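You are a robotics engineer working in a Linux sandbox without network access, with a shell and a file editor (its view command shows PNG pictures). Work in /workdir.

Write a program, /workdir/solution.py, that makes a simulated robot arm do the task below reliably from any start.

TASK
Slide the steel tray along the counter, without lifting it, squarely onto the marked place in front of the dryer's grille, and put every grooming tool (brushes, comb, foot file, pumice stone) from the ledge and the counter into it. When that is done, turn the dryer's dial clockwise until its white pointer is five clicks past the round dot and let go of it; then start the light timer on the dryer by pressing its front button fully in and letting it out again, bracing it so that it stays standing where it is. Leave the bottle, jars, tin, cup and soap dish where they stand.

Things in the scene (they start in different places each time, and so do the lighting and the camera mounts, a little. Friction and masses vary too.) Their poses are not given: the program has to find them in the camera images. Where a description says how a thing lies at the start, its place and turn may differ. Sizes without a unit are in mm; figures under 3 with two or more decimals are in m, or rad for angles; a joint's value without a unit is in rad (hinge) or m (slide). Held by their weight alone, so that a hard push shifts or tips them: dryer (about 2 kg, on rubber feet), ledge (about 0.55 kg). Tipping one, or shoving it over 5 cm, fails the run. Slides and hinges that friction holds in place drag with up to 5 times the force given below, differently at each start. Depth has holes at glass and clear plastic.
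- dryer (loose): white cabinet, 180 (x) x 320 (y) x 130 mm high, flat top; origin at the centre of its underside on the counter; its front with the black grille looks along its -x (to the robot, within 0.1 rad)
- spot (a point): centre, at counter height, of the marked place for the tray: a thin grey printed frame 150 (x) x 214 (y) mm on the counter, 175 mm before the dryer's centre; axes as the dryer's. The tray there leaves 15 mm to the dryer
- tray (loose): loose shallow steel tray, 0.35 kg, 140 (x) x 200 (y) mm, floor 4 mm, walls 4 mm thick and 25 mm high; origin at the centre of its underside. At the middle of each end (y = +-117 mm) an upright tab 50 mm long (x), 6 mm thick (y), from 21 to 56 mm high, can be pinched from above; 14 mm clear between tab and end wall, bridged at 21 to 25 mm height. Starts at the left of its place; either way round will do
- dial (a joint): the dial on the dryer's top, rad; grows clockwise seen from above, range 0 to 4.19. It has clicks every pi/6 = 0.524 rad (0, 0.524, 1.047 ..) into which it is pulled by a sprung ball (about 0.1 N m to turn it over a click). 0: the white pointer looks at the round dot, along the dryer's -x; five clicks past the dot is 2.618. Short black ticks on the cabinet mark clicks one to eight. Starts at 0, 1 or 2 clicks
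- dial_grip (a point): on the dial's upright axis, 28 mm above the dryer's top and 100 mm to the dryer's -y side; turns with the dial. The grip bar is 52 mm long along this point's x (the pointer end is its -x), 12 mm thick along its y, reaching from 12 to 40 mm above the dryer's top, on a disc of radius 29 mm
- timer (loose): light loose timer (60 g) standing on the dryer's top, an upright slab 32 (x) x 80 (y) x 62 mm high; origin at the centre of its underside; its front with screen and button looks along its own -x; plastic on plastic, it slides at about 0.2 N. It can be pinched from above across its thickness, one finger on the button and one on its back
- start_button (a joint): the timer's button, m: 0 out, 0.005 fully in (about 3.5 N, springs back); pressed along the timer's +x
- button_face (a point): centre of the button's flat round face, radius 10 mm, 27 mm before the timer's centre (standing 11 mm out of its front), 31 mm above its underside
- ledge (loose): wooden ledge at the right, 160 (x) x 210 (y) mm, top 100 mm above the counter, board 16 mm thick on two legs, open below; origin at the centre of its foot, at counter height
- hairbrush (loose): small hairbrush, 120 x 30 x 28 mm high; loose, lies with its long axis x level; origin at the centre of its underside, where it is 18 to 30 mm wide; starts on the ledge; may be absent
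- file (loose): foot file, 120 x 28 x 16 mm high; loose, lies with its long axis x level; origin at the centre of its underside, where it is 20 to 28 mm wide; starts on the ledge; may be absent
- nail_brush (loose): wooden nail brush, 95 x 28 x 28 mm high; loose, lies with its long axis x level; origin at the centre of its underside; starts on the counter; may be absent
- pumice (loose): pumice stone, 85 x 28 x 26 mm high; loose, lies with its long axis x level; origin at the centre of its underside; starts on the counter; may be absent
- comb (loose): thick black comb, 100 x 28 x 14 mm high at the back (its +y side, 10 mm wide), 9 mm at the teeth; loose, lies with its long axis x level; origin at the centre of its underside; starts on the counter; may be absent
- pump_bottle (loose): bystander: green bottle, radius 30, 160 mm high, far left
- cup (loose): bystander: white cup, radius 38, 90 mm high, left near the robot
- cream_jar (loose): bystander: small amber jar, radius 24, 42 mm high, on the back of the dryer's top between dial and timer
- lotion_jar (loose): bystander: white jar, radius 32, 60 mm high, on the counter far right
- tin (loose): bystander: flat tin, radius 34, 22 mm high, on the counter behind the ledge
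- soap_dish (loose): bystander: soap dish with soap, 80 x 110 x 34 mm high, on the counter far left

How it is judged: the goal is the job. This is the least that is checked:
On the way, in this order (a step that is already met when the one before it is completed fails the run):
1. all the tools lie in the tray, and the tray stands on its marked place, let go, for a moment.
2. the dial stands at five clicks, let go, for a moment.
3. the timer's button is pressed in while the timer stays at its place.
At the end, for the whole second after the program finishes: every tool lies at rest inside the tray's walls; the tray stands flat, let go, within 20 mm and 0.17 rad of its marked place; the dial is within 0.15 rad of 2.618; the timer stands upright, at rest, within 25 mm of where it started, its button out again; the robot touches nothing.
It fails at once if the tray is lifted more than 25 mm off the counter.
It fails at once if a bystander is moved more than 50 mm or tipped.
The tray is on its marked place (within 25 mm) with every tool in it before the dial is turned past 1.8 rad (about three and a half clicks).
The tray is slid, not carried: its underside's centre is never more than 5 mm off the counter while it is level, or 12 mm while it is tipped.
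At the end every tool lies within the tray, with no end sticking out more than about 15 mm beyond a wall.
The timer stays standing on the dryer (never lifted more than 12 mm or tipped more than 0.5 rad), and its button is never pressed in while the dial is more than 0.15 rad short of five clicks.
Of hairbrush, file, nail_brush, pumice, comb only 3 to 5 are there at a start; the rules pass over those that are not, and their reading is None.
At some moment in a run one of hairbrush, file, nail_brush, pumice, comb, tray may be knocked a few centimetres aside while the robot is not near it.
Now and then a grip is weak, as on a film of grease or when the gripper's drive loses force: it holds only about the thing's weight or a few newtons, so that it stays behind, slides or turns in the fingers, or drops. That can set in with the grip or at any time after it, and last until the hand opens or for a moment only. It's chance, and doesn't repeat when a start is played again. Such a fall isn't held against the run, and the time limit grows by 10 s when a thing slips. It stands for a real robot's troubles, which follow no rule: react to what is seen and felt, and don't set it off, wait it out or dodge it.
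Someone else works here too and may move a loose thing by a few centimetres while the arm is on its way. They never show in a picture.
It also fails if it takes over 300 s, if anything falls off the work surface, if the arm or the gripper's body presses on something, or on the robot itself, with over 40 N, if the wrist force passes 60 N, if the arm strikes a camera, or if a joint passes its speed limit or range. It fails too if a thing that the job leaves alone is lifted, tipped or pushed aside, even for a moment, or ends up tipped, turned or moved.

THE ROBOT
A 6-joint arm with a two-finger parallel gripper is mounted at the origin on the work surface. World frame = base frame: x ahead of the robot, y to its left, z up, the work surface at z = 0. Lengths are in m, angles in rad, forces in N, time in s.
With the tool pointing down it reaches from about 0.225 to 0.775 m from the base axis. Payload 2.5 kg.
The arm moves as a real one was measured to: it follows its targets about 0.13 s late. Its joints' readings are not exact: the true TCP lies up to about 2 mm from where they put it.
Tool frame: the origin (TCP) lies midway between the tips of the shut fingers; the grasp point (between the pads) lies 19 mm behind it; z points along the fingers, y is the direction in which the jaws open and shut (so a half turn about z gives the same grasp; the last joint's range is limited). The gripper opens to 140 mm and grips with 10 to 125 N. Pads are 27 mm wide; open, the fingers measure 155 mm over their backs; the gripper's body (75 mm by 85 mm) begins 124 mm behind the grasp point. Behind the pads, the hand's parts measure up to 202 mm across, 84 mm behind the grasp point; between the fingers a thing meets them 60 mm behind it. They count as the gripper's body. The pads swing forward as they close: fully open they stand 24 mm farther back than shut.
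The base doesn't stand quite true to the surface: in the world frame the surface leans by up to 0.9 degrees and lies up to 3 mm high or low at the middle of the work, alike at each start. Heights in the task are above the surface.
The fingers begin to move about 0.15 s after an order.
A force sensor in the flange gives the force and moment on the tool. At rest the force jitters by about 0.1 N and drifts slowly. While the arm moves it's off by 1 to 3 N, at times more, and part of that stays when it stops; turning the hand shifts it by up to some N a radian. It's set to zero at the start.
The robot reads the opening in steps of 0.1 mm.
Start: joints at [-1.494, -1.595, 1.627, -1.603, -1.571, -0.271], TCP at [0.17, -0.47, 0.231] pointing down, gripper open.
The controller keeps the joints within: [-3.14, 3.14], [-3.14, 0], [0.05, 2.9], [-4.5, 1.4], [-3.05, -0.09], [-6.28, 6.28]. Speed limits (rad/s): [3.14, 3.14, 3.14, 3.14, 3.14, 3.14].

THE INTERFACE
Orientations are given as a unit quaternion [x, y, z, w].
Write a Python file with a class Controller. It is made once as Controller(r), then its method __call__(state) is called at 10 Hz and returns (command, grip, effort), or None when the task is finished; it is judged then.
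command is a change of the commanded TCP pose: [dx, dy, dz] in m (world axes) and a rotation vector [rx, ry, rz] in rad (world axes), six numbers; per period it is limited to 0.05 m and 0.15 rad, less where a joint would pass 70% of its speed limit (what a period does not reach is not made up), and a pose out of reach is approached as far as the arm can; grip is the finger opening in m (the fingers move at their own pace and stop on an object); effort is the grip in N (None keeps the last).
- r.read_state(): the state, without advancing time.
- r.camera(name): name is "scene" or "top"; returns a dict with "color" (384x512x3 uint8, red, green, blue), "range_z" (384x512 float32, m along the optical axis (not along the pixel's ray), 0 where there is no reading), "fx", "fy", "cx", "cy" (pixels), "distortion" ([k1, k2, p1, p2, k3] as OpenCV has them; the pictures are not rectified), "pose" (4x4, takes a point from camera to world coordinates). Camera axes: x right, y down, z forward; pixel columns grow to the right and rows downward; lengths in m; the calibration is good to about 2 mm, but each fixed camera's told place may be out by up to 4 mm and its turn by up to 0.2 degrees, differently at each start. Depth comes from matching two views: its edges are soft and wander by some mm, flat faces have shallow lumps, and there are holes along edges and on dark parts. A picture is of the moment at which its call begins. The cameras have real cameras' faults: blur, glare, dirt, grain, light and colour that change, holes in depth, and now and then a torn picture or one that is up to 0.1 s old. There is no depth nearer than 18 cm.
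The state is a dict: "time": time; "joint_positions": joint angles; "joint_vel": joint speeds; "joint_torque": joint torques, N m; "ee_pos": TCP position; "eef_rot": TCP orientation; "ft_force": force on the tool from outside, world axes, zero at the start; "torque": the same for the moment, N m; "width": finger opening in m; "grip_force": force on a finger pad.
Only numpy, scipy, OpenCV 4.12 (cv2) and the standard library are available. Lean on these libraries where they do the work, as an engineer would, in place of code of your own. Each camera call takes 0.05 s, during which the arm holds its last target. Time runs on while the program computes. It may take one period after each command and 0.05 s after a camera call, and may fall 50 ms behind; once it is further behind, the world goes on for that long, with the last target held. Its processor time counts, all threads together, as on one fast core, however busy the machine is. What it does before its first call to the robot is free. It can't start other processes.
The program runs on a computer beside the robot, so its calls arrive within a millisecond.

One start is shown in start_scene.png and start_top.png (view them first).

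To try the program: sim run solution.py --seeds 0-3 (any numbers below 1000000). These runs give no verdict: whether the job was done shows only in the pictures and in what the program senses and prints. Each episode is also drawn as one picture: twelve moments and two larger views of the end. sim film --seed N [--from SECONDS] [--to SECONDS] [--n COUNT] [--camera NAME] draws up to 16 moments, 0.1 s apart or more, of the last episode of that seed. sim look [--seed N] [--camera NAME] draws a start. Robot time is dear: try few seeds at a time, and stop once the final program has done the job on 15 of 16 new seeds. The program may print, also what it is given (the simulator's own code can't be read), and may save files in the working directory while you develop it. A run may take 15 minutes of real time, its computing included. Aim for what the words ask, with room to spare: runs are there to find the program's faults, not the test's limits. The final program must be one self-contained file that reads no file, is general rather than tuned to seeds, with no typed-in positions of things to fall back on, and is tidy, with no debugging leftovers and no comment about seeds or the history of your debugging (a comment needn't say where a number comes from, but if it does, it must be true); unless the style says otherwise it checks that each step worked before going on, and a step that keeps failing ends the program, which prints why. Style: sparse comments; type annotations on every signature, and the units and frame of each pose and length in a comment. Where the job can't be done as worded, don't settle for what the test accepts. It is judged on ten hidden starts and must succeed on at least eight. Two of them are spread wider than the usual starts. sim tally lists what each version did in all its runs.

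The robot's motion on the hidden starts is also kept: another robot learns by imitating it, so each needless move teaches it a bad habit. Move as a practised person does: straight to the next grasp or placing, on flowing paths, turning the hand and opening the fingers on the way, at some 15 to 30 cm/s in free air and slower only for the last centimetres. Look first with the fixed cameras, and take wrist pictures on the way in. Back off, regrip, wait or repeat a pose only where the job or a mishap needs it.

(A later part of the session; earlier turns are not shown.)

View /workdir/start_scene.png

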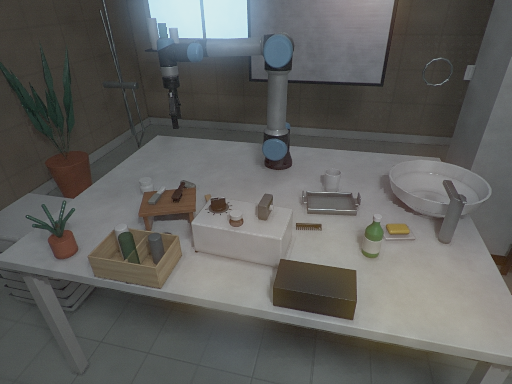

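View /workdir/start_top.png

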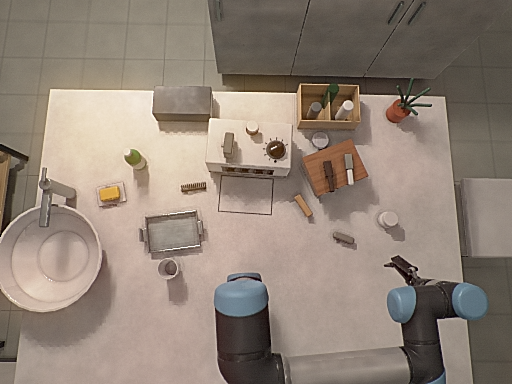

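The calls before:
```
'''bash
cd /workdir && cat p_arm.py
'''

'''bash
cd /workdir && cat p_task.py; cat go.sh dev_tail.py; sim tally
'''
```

```text


# ---------------------------------------------------------------- the hand among things
# A hand pose is the TCP (x, y, z) with (yaw, pitch, roll) from upright. The hand frame has x across
# the pads, y along the jaws and z back along the fingers.

FINGER, PAD = 0.0075, 0.0135  # a finger's thickness at the tip and a pad's half width, m
ROOM = 0.01  # ample clearance beside the hand, m
UPPER_ARM, FOREARM, SHOULDER_Z, WRIST_SIDE, WRIST_LINK, HAND = 0.425, 0.392, 0.1625, 0.133, 0.1, 0.344  # m


def attitude(pose: Array) -> Rotation:
    return Rotation.from_euler("ZYX", pose[..., 3:])


def upright(flat: Array, z: float) -> Array:
    """The upright hand pose at a flat pose and height z (m)."""
    return np.array([flat[0], flat[1], z, flat[2], 0.0, 0.0])


def flat_of(pose: Array) -> Array:
    return pose[[0, 1, 3]]


def hand_boxes(width: float) -> Array:
    """The hand at this opening (m) as boxes without a top: half x, half y, z of the underside (m)."""
    jaw = width / 2
    knuckle = jaw + 0.031
    return np.array([(PAD, jaw + FINGER, 0.0), (PAD, jaw + 0.011, 0.018), (PAD, jaw + 0.015, 0.04),
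                     (0.019, knuckle, 0.058), (0.019, max(knuckle, (knuckle + 0.066) / 2), 0.095),
                     (0.019, max(knuckle, 0.066), 0.12), (0.043, 0.043, 0.138)])


def near(points: Array, pose: Array, floor: float, radius: float = 0.16) -> Array:
    """The points (m) within `radius` (m) of a pose that stand above the height `floor` (m)."""
    return points[(np.linalg.norm(points[:, :2] - pose[:2], axis=1) < radius) & (points[:, 2] > floor + 0.002)]


def clearance(points: Array, pose: Array, width: float) -> float:
    """Least distance (m) from points (m) to the hand coming in to a pose at this opening (m)."""
    local = attitude(pose).apply(points - pose[:3], inverse=True).reshape(-1, 1, 3)
    over = np.dstack([np.abs(local[..., :2]), -local[..., 2]]) - hand_boxes(width) * (1, 1, -1)
    distance = np.linalg.norm(np.maximum(over, 0), axis=-1) + np.minimum(over.max(axis=-1), 0)
    return float(distance.min(initial=1.0))


def arm_links(pose: Array, width: float) -> list[tuple[Array, Array, float]]:
    """The arm at a hand pose as capsules: two ends and a radius, m."""
    _, jaws, back = attitude(pose).as_matrix().T
    tcp, up = pose[:3], np.array([0.0, 0.0, 1.0])
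    wrist = tcp + HAND * back
    bearing = np.arctan2(wrist[1], wrist[0]) - np.arcsin(min(WRIST_SIDE / np.hypot(*wrist[:2]), 1))
    out, left = np.array([np.cos(bearing), np.sin(bearing), 0]), np.array([-np.sin(bearing), np.cos(bearing), 0])
    link = np.cross(left, back)
    inner = wrist - WRIST_LINK * link / np.linalg.norm(link)
    fore = inner - WRIST_SIDE * left
    shoulder = SHOULDER_Z * up
    span = min(np.linalg.norm(fore - shoulder), UPPER_ARM + FOREARM)
    lift = (np.arctan2(fore[2] - SHOULDER_Z, fore @ out)
            + np.arccos((UPPER_ARM ** 2 + span ** 2 - FOREARM ** 2) / (2 * UPPER_ARM * span)))
    elbow = shoulder + UPPER_ARM * (np.cos(lift) * out + np.sin(lift) * up)
    links = [(shoulder, shoulder + 0.14 * left, 0.09), (shoulder + 0.14 * left, elbow + 0.14 * left, 0.06),
             (elbow + 0.16 * left, elbow, 0.07), (elbow, fore, 0.048), (fore - 0.02 * left, inner, 0.047),
             (inner - 0.015 * link, wrist, 0.047), (tcp + 0.17 * back, wrist + 0.02 * back, 0.046)]
    for side in (-jaws, jaws):
        knuckle = tcp + (width / 2 + 0.015) * side + 0.075 * back
        links += [(tcp + (width / 2 + 0.004) * side, knuckle, 0.016), (knuckle, tcp + 0.05 * side + 0.16 * back, 0.022)]
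    return links


def sight_gap(camera: Camera, links: list[tuple[Array, Array, float]], points: Array) -> float:
    """By how much (m, on the counter) the arm stays clear of points (m) as the camera sees them."""
    targets = camera.onto(np.reshape(points, (-1, 1, 3)), 0.0)
    starts, ends, radii = (np.array(column) for column in zip(*links))
    scale = camera.pos[2] / (camera.pos[2] - np.maximum(starts[:, 2], ends[:, 2]))
    starts, ends = camera.onto(starts, 0.0), camera.onto(ends, 0.0)
    axes = ends - starts
    along = np.clip(((targets - starts) * axes).sum(axis=-1) / ((axes ** 2).sum(axis=-1) + 1e-9), 0, 1)
    return float((np.linalg.norm(targets - starts - along[..., None] * axes, axis=-1) - radii * scale).min())


@dataclass
class Grasp:
    pose: Array  # hand pose
    width: float  # opening on the way in, m
    room: float  # clearance to other things, m
    along: float = 0.0  # place of the TCP along the tool's x, m
    rise: float = 0.0  # height of the TCP above the tool's underside, m


def plan_grasp(points: Array, tool: Tool, yaw: float) -> Grasp:
    """The plainest grasp across a tool that keeps clear of points (m), turning least from `yaw`.

    A wide opening is preferred, as it still takes in a tool that is nudged after the last look.
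    """
    kind = tool.kind
    points = near(points, tool.pose, tool.floor, 0.2)
    heading = yaw + wrap(tool.pose[2] - yaw, np.pi)
    widths = ((0.1, 0.0), (0.08, 0.0003), (0.064, 0.0007), (0.052, 0.0014), (0.043, 0.003))
    end = kind.half[0] - 0.012
    shifts = (0.0, 0.012, 0.024, 0.036, -0.04, -0.056) if len(kind.blocks) > 1 else (0.0, -0.012, 0.012, -0.022, 0.022, -end, end)
    options = [(cost + 0.13 * abs(shift) + 0.01 * abs(pitch) + 0.022 * abs(roll), width, shift, pitch, roll)
               for (width, cost), shift, pitch, roll in itertools.product(
                   widths, shifts, (0.0, -0.25, 0.25, -0.5, 0.5, -0.62, 0.62), (0.0, -0.12, 0.12, -0.24, 0.24, -0.36, 0.36))]
    best, best_value = None, -np.inf
    for cost, width, shift, pitch, roll in sorted(options):
        if ROOM - cost <= best_value:
            break
        dip = PAD * abs(np.sin(pitch)) + (width / 2 + FINGER / 2) * abs(np.sin(roll))
        rise = max(0.0035 + dip, kind.height - 0.014 - kind.half[1] * abs(roll))
        bite = kind.height - rise - kind.half[1] * abs(roll) + PAD * abs(np.sin(pitch))
        if bite < 0.005 or (pitch and roll and abs(pitch) + abs(roll) > 0.65):
            continue
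        along = kind.grip_x + shift
        pose = np.array([*compose(tool.pose, (along, 0, 0))[:2], tool.floor + rise, heading, pitch, roll])
        if np.hypot(*(pose[:3] + attitude(pose).apply((0, 0, HAND)))[:2]) < 0.29:
            continue
        room = clearance(points, pose, width)
        if min(room, ROOM) - cost > best_value:
            best, best_value = Grasp(pose, width, room, along, rise), min(room, ROOM) - cost
    return best


def plan_pinch(points: Array, pose: Array, floor: float, widths: tuple[float, ...]) -> Grasp:
    """The widest of these openings (m) that has room at a hand pose, else the one with the most."""
    points = near(points, pose, floor)
    grasps = [Grasp(pose, width, clearance(points, pose, width)) for width in widths]
    return next((grasp for grasp in grasps if grasp.room > ROOM), grasps[-1])


def plan_placing(world: World, tool: Tool, grasp: Grasp) -> tuple[Array, Array]:
    """The hand pose that lays a held tool in the tray, at or near its slot, and the tool's flat pose then."""
    pitch = grasp.pose[4]
    yaw = grasp.pose[3] + wrap(world.tray[2] - grasp.pose[3], np.pi)
    if (0.15 * pitch + grasp.along * np.cos(tool.pose[2] - grasp.pose[3])) * np.cos(yaw) > 0.025:  # too near the dryer
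        yaw += np.pi * np.sign(grasp.pose[3] - yaw)
    tool_yaw = tool.pose[2] + yaw - grasp.pose[3]
    points = near(world.obstacles(tool), world.tray, TRAY_WALL, 0.24)
    best, best_cost = None, np.inf
    for detour, y in sorted((abs(y - tool.slot), y) for y in [tool.slot, *np.linspace(-0.069, 0.069, 47)]):
        if 0.3 * detour >= best_cost:
            break
        lying = np.append(compose(world.tray, (0, y, 0))[:2], tool_yaw)
        below = points[box_distance(points, lying, tool.kind.half) < 0.002, 2].max(initial=TRAY_WALL)
        pose = np.array([*compose(lying, (grasp.along, 0, 0))[:2], below + grasp.rise + 0.0015, yaw, pitch, 0.0])
        drop = 0.0
        while drop < 0.04 and clearance(points, pose + (0, 0, drop, 0, 0, 0), 2 * tool.kind.half[1] + 0.001) < 0.003:
            drop += 0.0015
        cost = 0.3 * detour + max(drop - 0.004, 0) + 3 * (below - TRAY_WALL) + (drop >= 0.04)
        if cost < best_cost:
            best, best_cost = (pose + (0, 0, drop, 0, 0, 0), lying), cost
    return best


def tray_gaps(path: Array, points: Array) -> Array:
    """Level distance (m) of each of some points (m) from the tray at each flat pose of a path."""
    poses = path.T[..., None]
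    return np.minimum(box_distance(points, poses, TRAY_HALF), box_distance(points, poses, (TAB_HALF[0], TAB_Y + TAB_HALF[1])))


def plan_slide(world: World) -> tuple[Array, list[Tool]]:
    """Flat poses of the tray from where it is to its place, and the loose tools in its way."""
    ample = 0.012  # m
    loose = [tool for tool in world.tools if not world.stowed(tool) and not tool.lost and tool.floor < 0.05]
    outlines = [rim_points(tool.pose, tool.kind.half, 0) for tool in loose]
    fixed = world.obstacles("tray", *world.tools)
    fixed = fixed[(fixed[:, 2] < 0.07) | (box_distance(fixed, world.ledge, LEDGE_HALF) > 0.001)]
    fixed = fixed[tray_gaps(np.linspace(world.tray, world.spot, 6), fixed).min(axis=0) < 0.09]
    fixed = fixed[np.unique(np.round(fixed[:, :2] / 0.005), axis=0, return_index=True)[1]]
    ends = [compose(world.spot, (0, y, 0)) for y in (0.0, 0.004, 0.007)]
    end = next((end for end in ends if tray_gaps(end[None], fixed).min(initial=1.0) > 0.004), ends[-1])
    start = relative(end, world.tray)

    def room(path: Array, points: Array) -> float:
        """Clearance (m) along the path; what is close at either end only counts if it gets closer."""
        gaps = tray_gaps(path[::3], points)
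        return float((gaps + np.maximum(ample - np.minimum(gaps[0], gaps[-1].clip(0) + (gaps[-1] < 0)), 0)).min(initial=1.0))

    # The path is a curve through one pose beside the straight line.
    sideways = np.append(turn(np.pi / 2) @ start[:2] / (np.hypot(*start[:2]) + 1e-9), 0)
    options = sorted((0.06 * abs(bow) + 0.008 * abs(twist) + 0.0002 * abs(at - 0.5), at, bow, twist)
                     for at, bow, twist in itertools.product((0.5, 0.3, 0.7), (0, -0.008, 0.008, -0.02, 0.02, -0.04, 0.04),
                                                             (0, -0.08, 0.08, -0.2, 0.2)))
    best, best_value = None, -np.inf
    for cost, at, bow, twist in options:
        if ample - cost <= best_value:
            break
        via = start * (1 - at) + bow * sideways + (0, 0, twist)
        local = CubicSpline((0, at, 1), [start, via, np.zeros(3)], bc_type="natural")(np.linspace(0, 1, 61))
        path = np.c_[local[:, :2] @ turn(end[2]).T + end[:2], local[:, 2] + end[2]]
        in_the_way = [tool for tool, points in zip(loose, outlines) if room(path, points) < 0.004]
        value = min(room(path, fixed), ample) - cost - 0.004 * len(in_the_way)
        if value > best_value:
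            best, best_value = (path, in_the_way), value
    return best


class Airspace:
    """The height (m) that the hand must keep over each part of the counter, and paths above it."""

    STEP, HALF, SIDE_GAP, TOP_GAP = 0.005, 0.9, 0.02, 0.014  # m

    def __init__(self, points: Array) -> None:
        size = int(2 * self.HALF / self.STEP) + 1
        tops = np.zeros((size, size), np.float32)
        np.maximum.at(tops, self.index(points), points[:, 2])
        reach = 2 * int(self.SIDE_GAP / self.STEP) + 1
        self.tops = cv2.dilate(tops, cv2.getStructuringElement(cv2.MORPH_ELLIPSE, (reach, reach)))

    def index(self, points: Array) -> tuple[Array, Array]:
        cells = ((np.clip(points[..., :2], -self.HALF, self.HALF) + self.HALF) / self.STEP + 0.5).astype(int)
        return cells[..., 0], cells[..., 1]

    @staticmethod
    def underside(width: float, load: Optional[Array]) -> Array:
        """Points (m, hand frame) under the hand at this opening (m), and under its load."""
        parts = [] if load is None else [load]
        for half_x, half_y, z in hand_boxes(width)[[0, 3, 5, 6]]:
            parts.append([(x, y, z) for x in (-half_x, half_x) for y in np.linspace(-half_y, half_y, int(half_y / 0.013) + 2)])
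        return np.vstack(parts)

    def shortfall(self, points: Array) -> Array:
        """How far (m) the worst of each set of points (m) is too low."""
        return (self.tops[self.index(points)] + self.TOP_GAP - points[..., 2]).max(axis=-1)

    def hover(self, pose: Array, body: Array, least: float) -> Array:
        """The point (m) back along the fingers, `least` (m) or more, at which the hand is in free air."""
        backs = pose[:3] + np.arange(least, 0.2, 0.005)[:, None] * attitude(pose).apply((0, 0, 1))
        short = self.shortfall(backs[:, None] + attitude(pose).apply(body))
        return backs[np.argmin(np.maximum(short, 0))]

    def route(self, start: Array, velocity: Array, goal: Array, bodies: tuple[Array, Array],
              laden: bool, landing: bool) -> tuple[Array, Array, Array]:
        """Hand poses from start to goal, in three legs: out to free air, through it, and in.

        The path leaves along the fingers, or along `velocity` (m/s) if the hand is moving, and arrives
        along them if `landing`. `bodies` are the hand's undersides as it leaves and as it travels.
        """
        speed = np.linalg.norm(velocity)
        leave = start[:3] if speed > 0.1 else self.hover(start, np.vstack(bodies), 0.0)
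        arrive = self.hover(goal, bodies[1], 0.02) if landing else goal[:3]
        chord = arrive - leave
        length = np.linalg.norm(chord) + 1e-6
        lifting = np.linalg.norm(leave - start[:3]) > 0.001
        away = velocity / speed if speed > 0.1 else attitude(start).apply((0, 0, 1)) if lifting else chord / length
        inward = attitude(goal).apply((0, 0, 1)) if landing else -chord / length
        side = np.cross((0, 0, 1), chord) / length
        handle = np.clip(0.15 * length, 0.015, 0.05)
        a, b, lift, bow = np.array(list(itertools.product(
            (handle, 0.09, 0.17), (handle, 0.09, 0.17), (0, 0.04, 0.09, 0.16), (0, -0.05, 0.05, -0.11, 0.11, -0.2, 0.2)))).T[..., None]
        first, last = leave + a * away, arrive + b * inward
        bulge = lift * np.array([0, 0, 1]) + bow * side
        controls = np.stack([leave + 0 * a, first, (2 * first + last) / 3 + bulge, (first + 2 * last) / 3 + bulge,
                             last, arrive + 0 * a], axis=1)

        def curves(count: int, chosen: Any) -> tuple[Array, Array]:
            u = np.linspace(0, 1, count)[:, None]
            k = np.arange(6)
            return (comb(5, k) * u ** k * (1 - u) ** (5 - k)) @ controls[chosen], start[3:] + u * u * (3 - 2 * u) * (goal - start)[3:]

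        places, angles = curves(24, slice(None))
        offsets = np.einsum("nij,pj->npi", Rotation.from_euler("ZYX", angles).as_matrix(), bodies[1])
        steps = np.linalg.norm(np.diff(places, axis=1), axis=-1)
        stretch = np.hypot(np.sqrt(np.maximum((places[..., :2] ** 2).sum(axis=-1) - WRIST_SIDE ** 2, 0)) - WRIST_LINK,
                           places[..., 2] + HAND - SHOULDER_Z)
        costs = steps.sum(axis=1) + 20 * np.maximum(stretch.max(axis=1) - 0.79, 0)
        costs += 20 * np.maximum(0.28 - np.linalg.norm(places[..., :2], axis=-1).min(axis=1), 0)
        if laden:  # what may drop should not pass over other things
            costs += 1.5 * (steps * (self.tops[self.index(places[:, 1:])] > 0.06)).sum(axis=1)
        best, best_cost = 0, np.inf
        for option in np.argsort(costs):
            if costs[option] >= best_cost:
                break
            short = np.maximum(self.shortfall(places[option, :, None] + offsets), 0)
            cost = costs[option] + 20 * short.max() + 2 * short.sum()
            if cost < best_cost:
                best, best_cost = option, cost
        curve = np.hstack(curves(100, best))
        return np.linspace(start, curve[0], 20, endpoint=False), curve, np.linspace(curve[-1], goal, 21)[1:]
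```

```text


# ---------------------------------------------------------------- moving

Command = tuple[Array, float, float]  # change of pose (m, rad; base axes), opening (m), grip (N)
Motion = Generator[Command, None, Any]
Watch = Callable[[], bool]  # called before each step of a move; True breaks the move off

PERIOD = 0.1  # s
SPEED, ACCELERATION, TURN_RATE = 0.28, 0.7, 1.15  # m/s, m/s^2, rad/s
FLIP = Rotation.from_euler("x", np.pi)  # between the hand frame and the robot's tool frame


class Outcome(Enum):
    ARRIVED, BROKEN_OFF, BLOCKED = range(3)


def pace(path: Array, initial: float, top: float, gentle: bool) -> tuple[Array, Array]:
    """One hand pose per period along a path, and its place in the path as a fractional index.

    The speeds are in m/s; a gentle path slows down over its last centimetres.
    """
    moves = np.diff(path, axis=0)
    level = np.linalg.norm(moves[:, :3], axis=1)
    lengths = np.hypot(level, np.linalg.norm(moves[:, 3:], axis=1) * top / TURN_RATE) + 1e-9
    headings = moves[:, :3] / lengths[:, None]
    bends = np.linalg.norm(np.diff(headings, axis=0), axis=1) / np.maximum((lengths[1:] + lengths[:-1]) / 2, 0.001)
    bends *= np.minimum(lengths[1:], lengths[:-1]) > 1e-6
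    speeds = np.r_[initial, np.sqrt(1.2 / (bends + 1e-6)).clip(0.06, top), 0.0]
    if gentle:
        speeds[1:-1] = np.minimum(speeds[1:-1], 0.035 + 3.5 * np.cumsum(lengths[::-1])[::-1][1:])
    for i, length in enumerate(lengths):
        speeds[i + 1] = min(speeds[i + 1], np.sqrt(speeds[i] ** 2 + 2 * ACCELERATION * length))
    for i, length in reversed(list(enumerate(lengths))):
        speeds[i] = min(speeds[i], np.sqrt(speeds[i + 1] ** 2 + 2 * ACCELERATION * length))
    times = np.r_[0, np.cumsum(2 * lengths / (speeds[1:] + speeds[:-1] + 1e-6))]
    index = np.interp(np.linspace(0, times[-1], int(times[-1] / PERIOD) + 2)[1:], times, np.arange(len(path)))
    return np.stack([np.interp(index, np.arange(len(path)), column) for column in path.T], axis=1), index


class Arm:
    """Moves the hand by poses in the counter frame as the top camera sees it."""

    def __init__(self, state: dict) -> None:
        self.state = state
        self.offset = np.zeros(6)  # pose as seen by the camera less pose as told by the joints
        self.pose = self.sensed(state)  # commanded hand pose
        self.velocity = np.zeros(3)  # commanded, m/s
        self.opening, self.effort = state["width"], 20.0  # commanded, m and N

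    @property
    def width(self) -> float:
        return self.state["width"]

    @property
    def force(self) -> Array:
        return np.asarray(self.state["ft_force"])

    @property
    def moment(self) -> Array:
        return np.asarray(self.state["torque"])

    def sensed(self, state: dict) -> Array:
        """The hand pose in a state of the robot."""
        lean = COUNTER_LEAN.inv()
        angles = (lean * Rotation.from_quat(state["eef_rot"]) * FLIP).as_euler("ZYX")
        return np.r_[lean.apply(state["ee_pos"] - COUNTER_ORIGIN), angles] + self.offset

    def recalibrate(self, offset: Array) -> None:
        """Set the level offset (m) between camera and joints, without moving."""
        self.pose[:2] += offset - self.offset[:2]
        self.offset[:2] = offset

    def step(self, pose: Array) -> Motion:
        shift = pose[:3] - self.pose[:3]
        spin = (attitude(pose) * attitude(self.pose).inv()).as_rotvec()
        self.pose, self.velocity = pose.copy(), shift / PERIOD
        yield np.r_[COUNTER_LEAN.apply(shift), COUNTER_LEAN.apply(spin)], self.opening, self.effort

    def hold(self, periods: int) -> Motion:
        for _ in range(periods):
            yield from self.step(self.pose)

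    def brake(self) -> Motion:
        while (speed := np.linalg.norm(self.velocity)) > 0.09:
            yield from self.step(self.pose + np.r_[self.velocity * (1 - 0.09 / speed) * PERIOD, 0, 0, 0])

    def settle_fingers(self) -> Motion:
        """Wait until the fingers have stopped, and take up any lag that the arm did not make up."""
        for _ in range(15):
            before = self.width
            yield from self.hold(1)
            if abs(self.width - before) < 0.0005:
                break
        error = self.sensed(self.state) - self.pose
        error[3] = wrap(error[3])
        if np.linalg.norm(error[:3]) > 0.003 or np.linalg.norm(error[3:]) > 0.02:
            self.pose += error

    def run(self, legs: tuple[Array, Array, Array], opening: float, watch: Optional[Watch], gentle: bool) -> Motion:
        """Follow a route, taking the opening (m) in free air; recoil from a touch or a halt on the last leg."""
        poses, index = pace(np.vstack(legs), float(np.linalg.norm(self.velocity)), SPEED, gentle)
        free, landing = len(legs[0]), len(legs[0]) + len(legs[1])
        usual = self.force
        for pose, place in zip(poses, index):
            if place >= free:
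                self.opening = opening
            if watch is not None and watch():
                if place >= landing:
                    yield from self.recoil(0.02)
                return Outcome.BROKEN_OFF
            yield from self.step(pose)
            push = (self.force - usual) * (place >= free)
            if np.linalg.norm(push) > 15 or (place >= landing and push[2] > 5):
                yield from self.recoil(0.003)
                return Outcome.BLOCKED
            usual = self.force - 0.7 * push
        self.velocity = np.zeros(3)
        return Outcome.ARRIVED

    def recoil(self, distance: float) -> Motion:
        """Stop at once, `distance` (m) back along the fingers from where the hand really is."""
        place = self.sensed(self.state)[:3] + attitude(self.pose).apply((0, 0, distance))
        shift = place - self.pose[:3]
        yield from self.step(self.pose + np.r_[shift * min(1, 0.048 / np.linalg.norm(shift)), 0, 0, 0])
        self.velocity = np.zeros(3)


# ---------------------------------------------------------------- the job

class Controller:
    def __init__(self, r: Any) -> None:
        self.robot = r
        self.motion: Optional[Motion] = None
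        self.tries: Counter = Counter()
        self.sightings: list[Array] = []  # offsets (m) of the camera's picture from the joints' readings
        self.last_look = 0.0  # s
        self.pressed = False

    def __call__(self, state: dict) -> Optional[Command]:
        if self.motion is None:
            self.arm = Arm(state)
            self.motion = self.job()
        self.arm.state = state
        try:
            return next(self.motion, None)
        except Failure as failure:
            print(f"Stopped: {failure}.")
            return None

    def job(self) -> Motion:
        frames = [self.robot.camera("top") for _ in range(5)]
        self.camera = Camera(frames)
        view = self.view_of(frames, self.arm.state)
        self.calibrate(view, self.arm.state)
        self.world = world = World(view)
        while True:
            lost = [tool for tool in world.tools if tool.lost]
            waiting = sorted((tool for tool in world.tools if not world.stowed(tool)), key=self.precedence)
            if lost:
                yield from self.search(lost[0])
            elif not world.tray_home():
                in_the_way = plan_slide(world)[1]
                yield from self.stow(in_the_way[0]) if in_the_way else self.slide_tray()
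            elif waiting:
                yield from self.stow(self.next_tool(waiting))
            elif abs(world.dial_angle - 5 * CLICK) > 0.1:
                yield from self.turn_dial()
            elif not self.pressed:
                yield from self.press_button()
            else:
                yield from self.withdraw()
                if self.tidy():
                    print("Done.")
                    return

    def attempt(self, step: str, limit: int = 5) -> int:
        self.tries[step] += 1
        if self.tries[step] > limit:
            raise Failure(f"could not {step} in {limit} tries")
        return self.tries[step]

    def precedence(self, tool: Tool) -> tuple[bool, float]:
        """First what lies across the tray's wall, then low tools before tall ones."""
        return bool(box_distance(tool.pose, self.world.tray, TRAY_HALF) > 0), tool.kind.height

    def tidy(self) -> bool:
        return self.world.tray_home() and all(self.world.stowed(tool) for tool in self.world.tools)

    # ---- looking

    def view_of(self, frames: list[dict], state: dict) -> View:
        view = View(self.camera, frames, arm_links(self.arm.sensed(state), state["width"]))
        view.image[..., :2] -= counter_look(view)
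        self.last_look = state["time"]
        return view

    def look(self, count: int) -> View:
        state = self.robot.read_state()
        return self.view_of([self.robot.camera("top") for _ in range(count)], state)

    def calibrate(self, view: View, state: dict) -> None:
        """Tie the camera to the arm by the wrist's cap, if the hand stands upright and still."""
        pose = self.arm.sensed(state)
        if np.abs(pose[4:]).max() < 0.05 and np.abs(state["joint_vel"]).max() < 0.02:
            offset = sight_cap(view, pose[:3] + attitude(pose).apply((0, 0, CAP_RISE)))
            if offset is not None:
                self.sightings.append(offset + self.arm.offset[:2])
                # The first sighting is far off the camera's axis and the least exact.
                self.arm.recalibrate(np.median(self.sightings[1:] or [0.7 * self.sightings[0].clip(-0.005, 0.005)], axis=0))

    def review(self, held: Optional[Tool] = None) -> View:
        """Bring the tray and the tools up to date while the arm stands still."""
        view = self.look(3)
        self.calibrate(view, self.robot.read_state())
        self.world.follow_tray(view)
        for tool in self.world.tools:
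            if tool is not held:
                self.world.follow_tool(view, tool)
        self.world.recover(view)
        self.world.note_strays(view)
        return view

    def uncover(self, points: Array) -> Motion:
        """Move the hand by the least that leaves points (m) in the camera's sight."""
        arm, air = self.arm, Airspace(self.world.obstacles())
        body = air.underside(0.05, None)
        best, best_cost = arm.pose, np.inf
        for distance, bearing in itertools.product(np.arange(0, 0.45, 0.05), np.arange(12) * np.pi / 6):
            pose = upright(flat_of(arm.pose) + np.append(turn(bearing) @ (distance, 0), 0), 0.09)
            if distance >= best_cost or not 0.3 < np.hypot(*pose[:2]) < 0.7 or pose[0] < 0.15:
                continue
            pose[2] = max(air.hover(pose, body, 0.0)[2] + 0.01, min(arm.pose[2] + 0.03, 0.22))
            cost = distance + 10 * max(0.01 - sight_gap(self.camera, arm_links(pose, 0.05), points), 0)
            if cost < best_cost:
                best, best_cost = pose, cost
        yield from self.travel(best, 0.05, self.world.obstacles(), landing=False)
        yield from arm.hold(2)

    def search(self, tool: Tool) -> Motion:
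        world, step = self.world, f"find the {tool.kind.name}"
        tries = self.attempt(step, 4)
        radius = 0.04 + 0.05 * tries
        around = top_points(tool.pose, (radius, radius), tool.floor)[::3]
        yield from self.uncover(around[np.linalg.norm(around[:, :2] - tool.pose[:2], axis=1) < radius])
        self.review()
        if tool.lost and tries == 2 and box_distance(tool.pose, world.tray, TRAY_HALF) < -0.015:
            print(f"The {tool.kind.name} fell over the tray and is nowhere else; taking it to lie among the others.")
            tool.pose, tool.floor = compose(world.tray, (0, tool.slot, 0)), TRAY_WALL
            tool.score, tool.lost, tool.seen = 0.0, False, True
        if not tool.lost:
            del self.tries[step]

    # ---- getting there

    def travel(self, goal: Array, opening: float, points: Array, watch: Optional[Watch] = None,
               load: Optional[Array] = None, landing: bool = True) -> Motion:
        """Go to a hand pose clear of points (m), with an opening (m) or a load (m, hand frame)."""
        arm, air = self.arm, Airspace(points)
        bodies = air.underside(arm.width, load), air.underside(arm.width if load is not None else opening, load)
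        legs = air.route(arm.pose, arm.velocity, goal, bodies, load is not None, landing)
        return (yield from arm.run(legs, opening, watch, landing))

    def approach(self, plan: Callable[[], Optional[Grasp]], subject: Callable[[], Array],
                 follow: Callable[[View], None], own: Any) -> Motion:
        """Go to a grasp, looking at its subject's points (m) on the way for as long as they are in sight.

        Returns the grasp reached, or None. `own` is the subject as World.obstacles knows it.
        """
        arm = self.arm

        def moved() -> bool:
            gap = sight_gap(self.camera, arm_links(arm.sensed(arm.state), arm.width), subject())
            if gap < 0 or arm.state["time"] - self.last_look < (0.2 if gap < 0.06 else 0.9):
                return False
            follow(self.look(1))
            return bool(np.abs(subject() - planned_for).max() > 0.004 or getattr(own, "lost", False))

        for _ in range(6):
            grasp, planned_for = plan(), subject()
            if grasp is None:
                break
            outcome = yield from self.travel(grasp.pose, grasp.width, self.world.obstacles(), moved)
            if outcome is Outcome.ARRIVED:
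                return grasp
            if outcome is Outcome.BLOCKED:
                yield from self.uncover(subject())
                follow(self.review())
                break
        yield from arm.brake()
        return None

    def close(self, effort: float, held: Optional[Tool] = None) -> Motion:
        """Shut the fingers with this grip (N), using the pause to look."""
        self.arm.opening, self.arm.effort = 0.0, effort
        yield from self.arm.hold(2)
        self.review(held)
        yield from self.arm.settle_fingers()

    def release(self, slack: float, look: bool = False) -> Motion:
        """Open the fingers by `slack` (m), using the pause to look if so told."""
        self.arm.opening = self.arm.width + slack
        yield from self.arm.hold(1 if look else 3)
        if look:
            self.review()

    # ---- the steps

    def slide_tray(self) -> Motion:
        arm, world = self.arm, self.world
        self.attempt("slide the tray to its place", 6)
        grip_z = 0.036

        def tab_grasp(tray: Array, side: int, widths: tuple[float, ...]) -> Grasp:
            pose = upright(compose(tray, (0, side * TAB_Y, 0)), grip_z)
            pose[3] = arm.pose[3] + wrap(pose[3] - arm.pose[3], np.pi)
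            return plan_pinch(world.obstacles("tray"), pose, grip_z - 0.004, widths)

        def tab_room(side: int) -> float:
            return min(ROOM, tab_grasp(world.tray, side, (0.024,)).room, tab_grasp(world.spot, side, (0.016,)).room)

        side = max((-1, 1), key=tab_room)

        def plan() -> Grasp:
            return tab_grasp(world.tray, side, (0.09, 0.07, 0.05, 0.035, 0.024))

        def subject() -> Array:
            return np.array([np.append(compose(world.tray, (0, y, 0))[:2], TRAY_RIM) for y in (0.06, 0.11)])

        if (yield from self.approach(plan, subject, world.follow_tray, "tray")) is None:
            return
        unloaded = arm.force
        yield from self.close(35.0)

        def gripping() -> bool:
            return 0.002 < arm.width < 0.011

        if gripping():
            # The jaws centre and square the tab; only its place along the pads comes from the picture.
            hand = flat_of(arm.pose)
            held = np.array([relative(world.tray, hand)[0], side * TAB_Y, np.pi * round((hand[2] - world.tray[2]) / np.pi)])
            world.shift_tray(compose(hand - (0, 0, held[2]), (-held[0], -held[1], 0)))
            path = np.array([upright(compose(pose, held), arm.pose[2]) for pose in plan_slide(world)[0]])
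            path[:, 3] += 2 * np.pi * round((arm.pose[3] - path[0, 3]) / (2 * np.pi))
            yield from self.drag(path, unloaded, gripping)
            world.shift_tray(compose(flat_of(arm.pose) - (0, 0, held[2]), (-held[0], -held[1], 0)))
        slipped = not gripping()
        yield from self.release(0.014, look=not slipped)
        if slipped:
            yield from self.uncover(rim_points(world.tray, (0.1, 0.15), 0)[::5])
            world.follow_tray(self.look(3), 0.2)

    def drag(self, path: Array, unloaded: Array, gripping: Watch) -> Motion:
        """Slide the held tray along hand poses, neither pressing it down hard nor taking its weight."""
        arm, lift = self.arm, 0.0
        for pose in pace(path, 0.0, 0.17, True)[0]:
            load = arm.force - unloaded
            if not gripping() or np.linalg.norm(load) > 25:
                break
            lift += 0.0001 * (load[2] > 5) - 0.0001 * (load[2] < -1.5)
            yield from arm.step(pose + (0, 0, lift, 0, 0, 0))
        yield from arm.hold(1)

    def next_tool(self, waiting: list[Tool]) -> Tool:
        """The first waiting tool with room for the fingers, unless one in the tray takes the others' places."""
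        world, astray = self.world, []
        if world.free_places() < len(waiting):
            for tool in filter(world.stowed, world.tools):
                _, y, yaw = relative(world.tray, tool.pose)
                if abs(y - tool.slot) + 0.05 * abs(np.sin(yaw)) > 0.015 and self.tries[f"stow the {tool.kind.name}"] < 4:
                    astray.append(tool)
        for tool in astray + waiting:
            if plan_grasp(world.obstacles(tool), tool, self.arm.pose[3]).room > 0.004:
                return tool
        return waiting[0]

    def stow(self, tool: Tool) -> Motion:
        arm, world, kind = self.arm, self.world, tool.kind
        self.attempt(f"stow the {kind.name}", 6)

        def plan() -> Optional[Grasp]:
            if tool.lost:
                return None
            grasp = plan_grasp(world.obstacles(tool), tool, arm.pose[3])
            if grasp.room < -0.002:
                raise Failure(f"there is no room for the fingers beside the {kind.name}")
            return grasp

        def subject() -> Array:
            return np.array([np.append(compose(tool.pose, (x, 0, 0))[:2], tool.floor + kind.height)
                             for x in np.linspace(-1, 1, 3) * kind.half[0]])

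        grasp = yield from self.approach(plan, subject, partial(world.follow_tool, tool=tool), tool)
        if grasp is None:
            return
        stowed = [other for other in world.tools if other is not tool and world.stowed(other)]
        yield from self.close(11.0, tool)
        if not 0.007 < arm.width < 0.036:
            tool.lost = True
            yield from self.release(0.012)
        elif not all(map(world.stowed, stowed)):  # set that right while there is still room beside it
            yield from self.release(0.012)
        else:
            yield from self.carry(tool, grasp)

    def carry(self, tool: Tool, grasp: Grasp) -> Motion:
        """Take a gripped tool to the tray and lay it down."""
        arm, world, kind = self.arm, self.world, tool.kind
        goal, lying = plan_placing(world, tool, grasp)
        middle = (-grasp.along * np.cos(tool.pose[2] - grasp.pose[3]), 0, -grasp.rise)
        load = Rotation.from_euler("y", -grasp.pose[4]).apply(rim_points(np.zeros(3), kind.half, 0.0)[::3] + middle)
        gripped = arm.width

        def slipping() -> bool:
            return abs(arm.width - gripped) > 0.003

        while (yield from self.travel(goal, 0.0, world.obstacles(tool), slipping, load)) is Outcome.BROKEN_OFF:
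            fall = arm.sensed(arm.state)[:2]
            yield from arm.brake()
            yield from arm.settle_fingers()
            if arm.width < 0.005:
                tool.pose[:2], tool.lost = fall, True
                return
            # It has shifted in the fingers, so they must stay above all of it.
            gripped, goal[2] = arm.width, max(goal[2], TRAY_WALL + kind.height + 0.006)
            self.attempt(f"hold the {kind.name}")
        yield from arm.hold(1)
        tool.pose, tool.floor, tool.score, tool.seen = lying, TRAY_WALL, 0.7, False
        tool.lost = slipping() or np.linalg.norm(arm.pose[:3] - goal[:3]) > 0.015
        yield from self.release(0.009)

    def turn_dial(self) -> Motion:
        arm, world = self.arm, self.world
        self.attempt("set the dial", 6)

        def plan() -> Grasp:
            pose = upright(compose(world.dial, (0, 0, -world.dial_angle)), DRYER_TOP + DISC_TOP + 0.006)
            pose[3] = arm.pose[3] + wrap(pose[3] - arm.pose[3], np.pi)
            pose[3] += np.pi * (pose[3] < -2.5)  # leaves the last joint room for the turn
            return plan_pinch(world.obstacles("dial"), pose, DRYER_TOP, (0.05, 0.036, 0.026))

        def flat_on_bar() -> bool:
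            return 0.008 < arm.width < 0.0128

        grasp = plan()
        if (yield from self.travel(grasp.pose, grasp.width, world.obstacles())) is Outcome.ARRIVED:
            unloaded = arm.moment
            yield from self.close(30.0)
            if not self.tidy() or not all(tool.seen for tool in world.tools):
                yield from self.release(0.014)
                if self.tidy():
                    yield from self.uncover(rim_points(world.tray, TRAY_HALF, TRAY_RIM)[::5])
                    self.review()
                return
            # Jaws that are shut flat on the bar before and after the turn have brought it round with them.
            if flat_on_bar():
                yield from self.twist(5 * CLICK - world.dial_angle, unloaded)
                if flat_on_bar():
                    world.dial_angle = 5 * CLICK
                    yield from self.release(0.014)
                    return
            yield from self.release(0.014)
        yield from self.uncover(rim_points(world.dial, (0.05, 0.05), DRYER_TOP + BAR_TOP)[::5])
        view = self.review()
        world.dial = find_dial(view, world.dial)
        world.dial_angle = round(read_dial(view, world.dial) / CLICK) * CLICK

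    def twist(self, angle: float, unloaded: Array) -> Motion:
        """Turn the hand clockwise, yielding to side loads so that it finds the dial's axis."""
        arm, drift = self.arm, np.zeros(6)
        for pose in pace(np.linspace(arm.pose, arm.pose - (0, 0, 0, angle, 0, 0), 60), 0.0, SPEED, False)[0]:
            moment = arm.moment - unloaded
            side_load = np.array([-moment[1], moment[0]]) / (HAND - WRIST_LINK)
            drift[:2] += np.clip(3e-5 * side_load, -0.0005, 0.0005)
            yield from arm.step(pose + drift)
        yield from arm.hold(2)

    def press_button(self) -> Motion:
        """Pinch the timer, one pad on the button and one bracing its back."""
        arm, world = self.arm, self.world
        tries = self.attempt("press the timer's button")
        pressed_width = 0.038

        def plan() -> Grasp:
            points, grasps = world.obstacles("timer"), []
            for shift in (0.0, -0.005, 0.005, -0.01, 0.01):
                pose = upright(compose(world.timer, (-0.005, shift, np.pi / 2)), DRYER_TOP + 0.024)
                pose[3] = arm.pose[3] + wrap(pose[3] - arm.pose[3], np.pi)
                grasps.append(plan_pinch(points, pose, DRYER_TOP, (0.09, 0.076, 0.066, 0.056)))
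                if grasps[-1].room > 0.007:
                    break
            return max(grasps, key=attrgetter("room"))

        def subject() -> Array:
            return rim_points(world.timer, TIMER_HALF, DRYER_TOP + TIMER_TOP)[::6]

        grasp = yield from self.approach(plan, subject, world.follow_timer, "timer")
        if grasp is None:
            return
        arm.opening, arm.effort = 0.054, 10.0 + 5 * tries
        yield from arm.hold(2)
        for arm.opening in np.arange(0.05, 0.029, -0.005):
            yield from arm.hold(1)
        yield from arm.hold(2)
        yield from arm.settle_fingers()
        self.pressed = -0.003 < arm.width - pressed_width < 0.0002
        arm.opening = 0.045
        yield from arm.hold(1)
        yield from self.release(0.056 - arm.width)
        if not self.pressed:
            yield from self.uncover(subject())
            world.follow_timer(self.review())

    def withdraw(self) -> Motion:
        """Lift the hand clear and check the tray once more."""
        self.attempt("leave the counter tidy", 4)
        yield from self.uncover(rim_points(compose(self.world.tray, (0, 0.09, 0)), (0.06, 0.03), TRAY_RIM)[::5])
        self.review()
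cat p_core.py p_find.py p_world.py p_arm.py p_task.py > solution.py; cat solution.py dev_tail.py $2 > dev.py
sim run dev.py --seeds $1 > log.txt; cat log.txt >> alllog.txt; awk '/^seed [0-9]+:/{s=$2; sub(":","",s)} /data\/r/{print "rm -rf data/run"s"; mv "$1" data/run"s}' log.txt | sh; grep -v data/r log.txt


import os, pickle, time
_C=Controller
def _wrap(name):
    f=getattr(_C,name)
    def g(self,*a,**k):
        print(f"{self.arm.state['time']:.1f} {name} {a[0].kind.name if a and isinstance(a[0],Tool) else ''}")
        self.phase=name
        return (yield from f(self,*a,**k))
    setattr(_C,name,g)
for n in('slide_tray','stow','search','turn_dial','press_button','uncover'): _wrap(n)
_NOW=[0]
_ft=World.follow_tool
def ft(self,view,tool):
    if tool.lost: return
    p,s,seen=tool.pose.copy(),tool.score,tool.seen; _ft(self,view,tool); d=relative(p,tool.pose)
    if tool.lost or np.hypot(*d[:2])>.004 or abs(d[2])>.08 or seen!=tool.seen: print(f"   {_NOW[0]:.1f} {tool.kind.name} {'LOST' if tool.lost else 'placed' if not seen else 'MOVED'} d={(d*1000).round(0)} {s:.2f}->{tool.score:.2f} floor {tool.floor:.3f}")
World.follow_tool=ft
_rc=World.recover
def rc(self,view):
    L=[t for t in self.tools if t.lost]; _rc(self,view)
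    for t in L: print(f"   {_NOW[0]:.1f} recover {t.kind.name}", 'not found' if t.lost else f"{t.pose.round(3)} floor {t.floor:.3f} score {t.score:.2f} stowed {self.stowed(t)}")
World.recover=rc
_ns=World.note_strays
def ns(self,view):
    _ns(self,view)
    if len(self.strays): print('   strays',len(self.strays),self.strays.mean(0).round(3))
World.note_strays=ns
_fy=World.follow_tray
def fy(self,view,*a):
    p=self.tray.copy(); _fy(self,view,*a); d=relative(p,self.tray)
    if np.hypot(*d[:2])>.003 or abs(d[2])>.03: print(f"   {_NOW[0]:.1f} TRAY d={(d*1000).round(0)} off={(relative(self.spot,self.tray)*1000).round(0)}")
    if FREEZE and np.hypot(*relative(self.spot,p)[:2])<.02: self.shift_tray(p)
FREEZE=False
World.follow_tray=fy
_run=Arm.run
def run(self,*a):
    o=yield from _run(self,*a)
    if o is not Outcome.ARRIVED: print(f"   {_NOW[0]:.1f} {o.name} at {self.pose[:3].round(3)} w {self.width:.4f} F {self.force.round(1)}")
    return o
Arm.run=run
class Controller(_C):
    def __init__(s,r): super().__init__(r); s.log=[]; s.views=[]; s.phase=''; s.fn='data/'+'r'+os.urandom(4).hex(); os.mkdir(s.fn); print(s.fn); s.lf=open(s.fn+'/log2','wb')
    def view_of(s,frames,state):
        import copy
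        v=((state,frames,s.arm.sensed(state),[(t.kind.name,t.pose.copy(),t.floor,t.lost) for t in s.world.tools] if hasattr(s,'world') else [],s.world.tray.copy() if hasattr(s,'world') else None))
        pickle.dump((v[0],[dict(f,range_z=(f['range_z']*10000).astype(np.uint16)) for f in frames],*v[2:]),open(s.fn+'/v%03d'%len(s.views),'wb')); s.views.append(0)
        return super().view_of(frames,state)
    def __call__(s,st):
        _NOW[0]=st['time']
        try: o=super().__call__(st)
        except Exception:
            import traceback; traceback.print_exc(file=__import__('sys').stdout); o=None
        pickle.dump((st,s.arm.pose.copy(),s.arm.opening,s.phase),s.lf); s.lf.flush()
        if o is None:
            if hasattr(s,'world'):
                w=s.world; print('end',(relative(w.spot,w.tray)*1000).round(0),[(t.kind.name[0],*(relative(w.tray,t.pose)*[1000,1000,57]).round(0).astype(int).tolist()) for t in w.tools])
        return o
version 1, grab.py: 2 runs, on seeds 0-1; peak wrist force 0 N, highest fall 0 mm, largest shift of a thing to be left alone 0 mm
version 2, grab.py: 22 runs, on seeds 2-23; peak wrist force 0 N, highest fall 0 mm, largest shift of a thing to be left alone 0 mm
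version 3, exp1.py: 1 runs, on seeds 0; peak wrist force 49 N, highest fall 0 mm, largest shift of a thing to be left alone 0 mm
version 4, dev.py: 1 runs, on seeds 0; peak wrist force 10 N, highest fall 0 mm, largest shift of a thing to be left alone 0 mm
version 5, dev.py: 2 runs, on seeds 0-1; peak wrist force 10 N, highest fall 2 mm, largest shift of a thing to be left alone 3 mm
version 6, dev.py: 4 runs, on seeds 2-5; peak wrist force 6 N, highest fall 2 mm, largest shift of a thing to be left alone 4 mm
version 7, dev.py: 4 runs, on seeds 9-10,17,23; peak wrist force 9 N, highest fall 2 mm, largest shift of a thing to be left alone 4 mm
version 8, grab.py: 32 runs, on seeds 24-55; peak wrist force 0 N, highest fall 0 mm, largest shift of a thing to be left alone 0 mm
version 9, dev.py: 4 runs, on seeds 6,8,14,22; peak wrist force 65 N, highest fall 60 mm, largest shift of a thing to be left alone 3 mm
version 10, dev.py: 4 runs, on seeds 6,8,22,35; peak wrist force 39 N, highest fall 76 mm, largest shift of a thing to be left alone 1 mm
version 11, dev.py: 1 runs, on seeds 22; peak wrist force 5 N, highest fall 2 mm, largest shift of a thing to be left alone 1 mm
version 12, dev.py: 3 runs, on seeds 25,39,50; peak wrist force 27 N, highest fall 7 mm, largest shift of a thing to be left alone 6 mm
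The program as it stands hasn't run.
```

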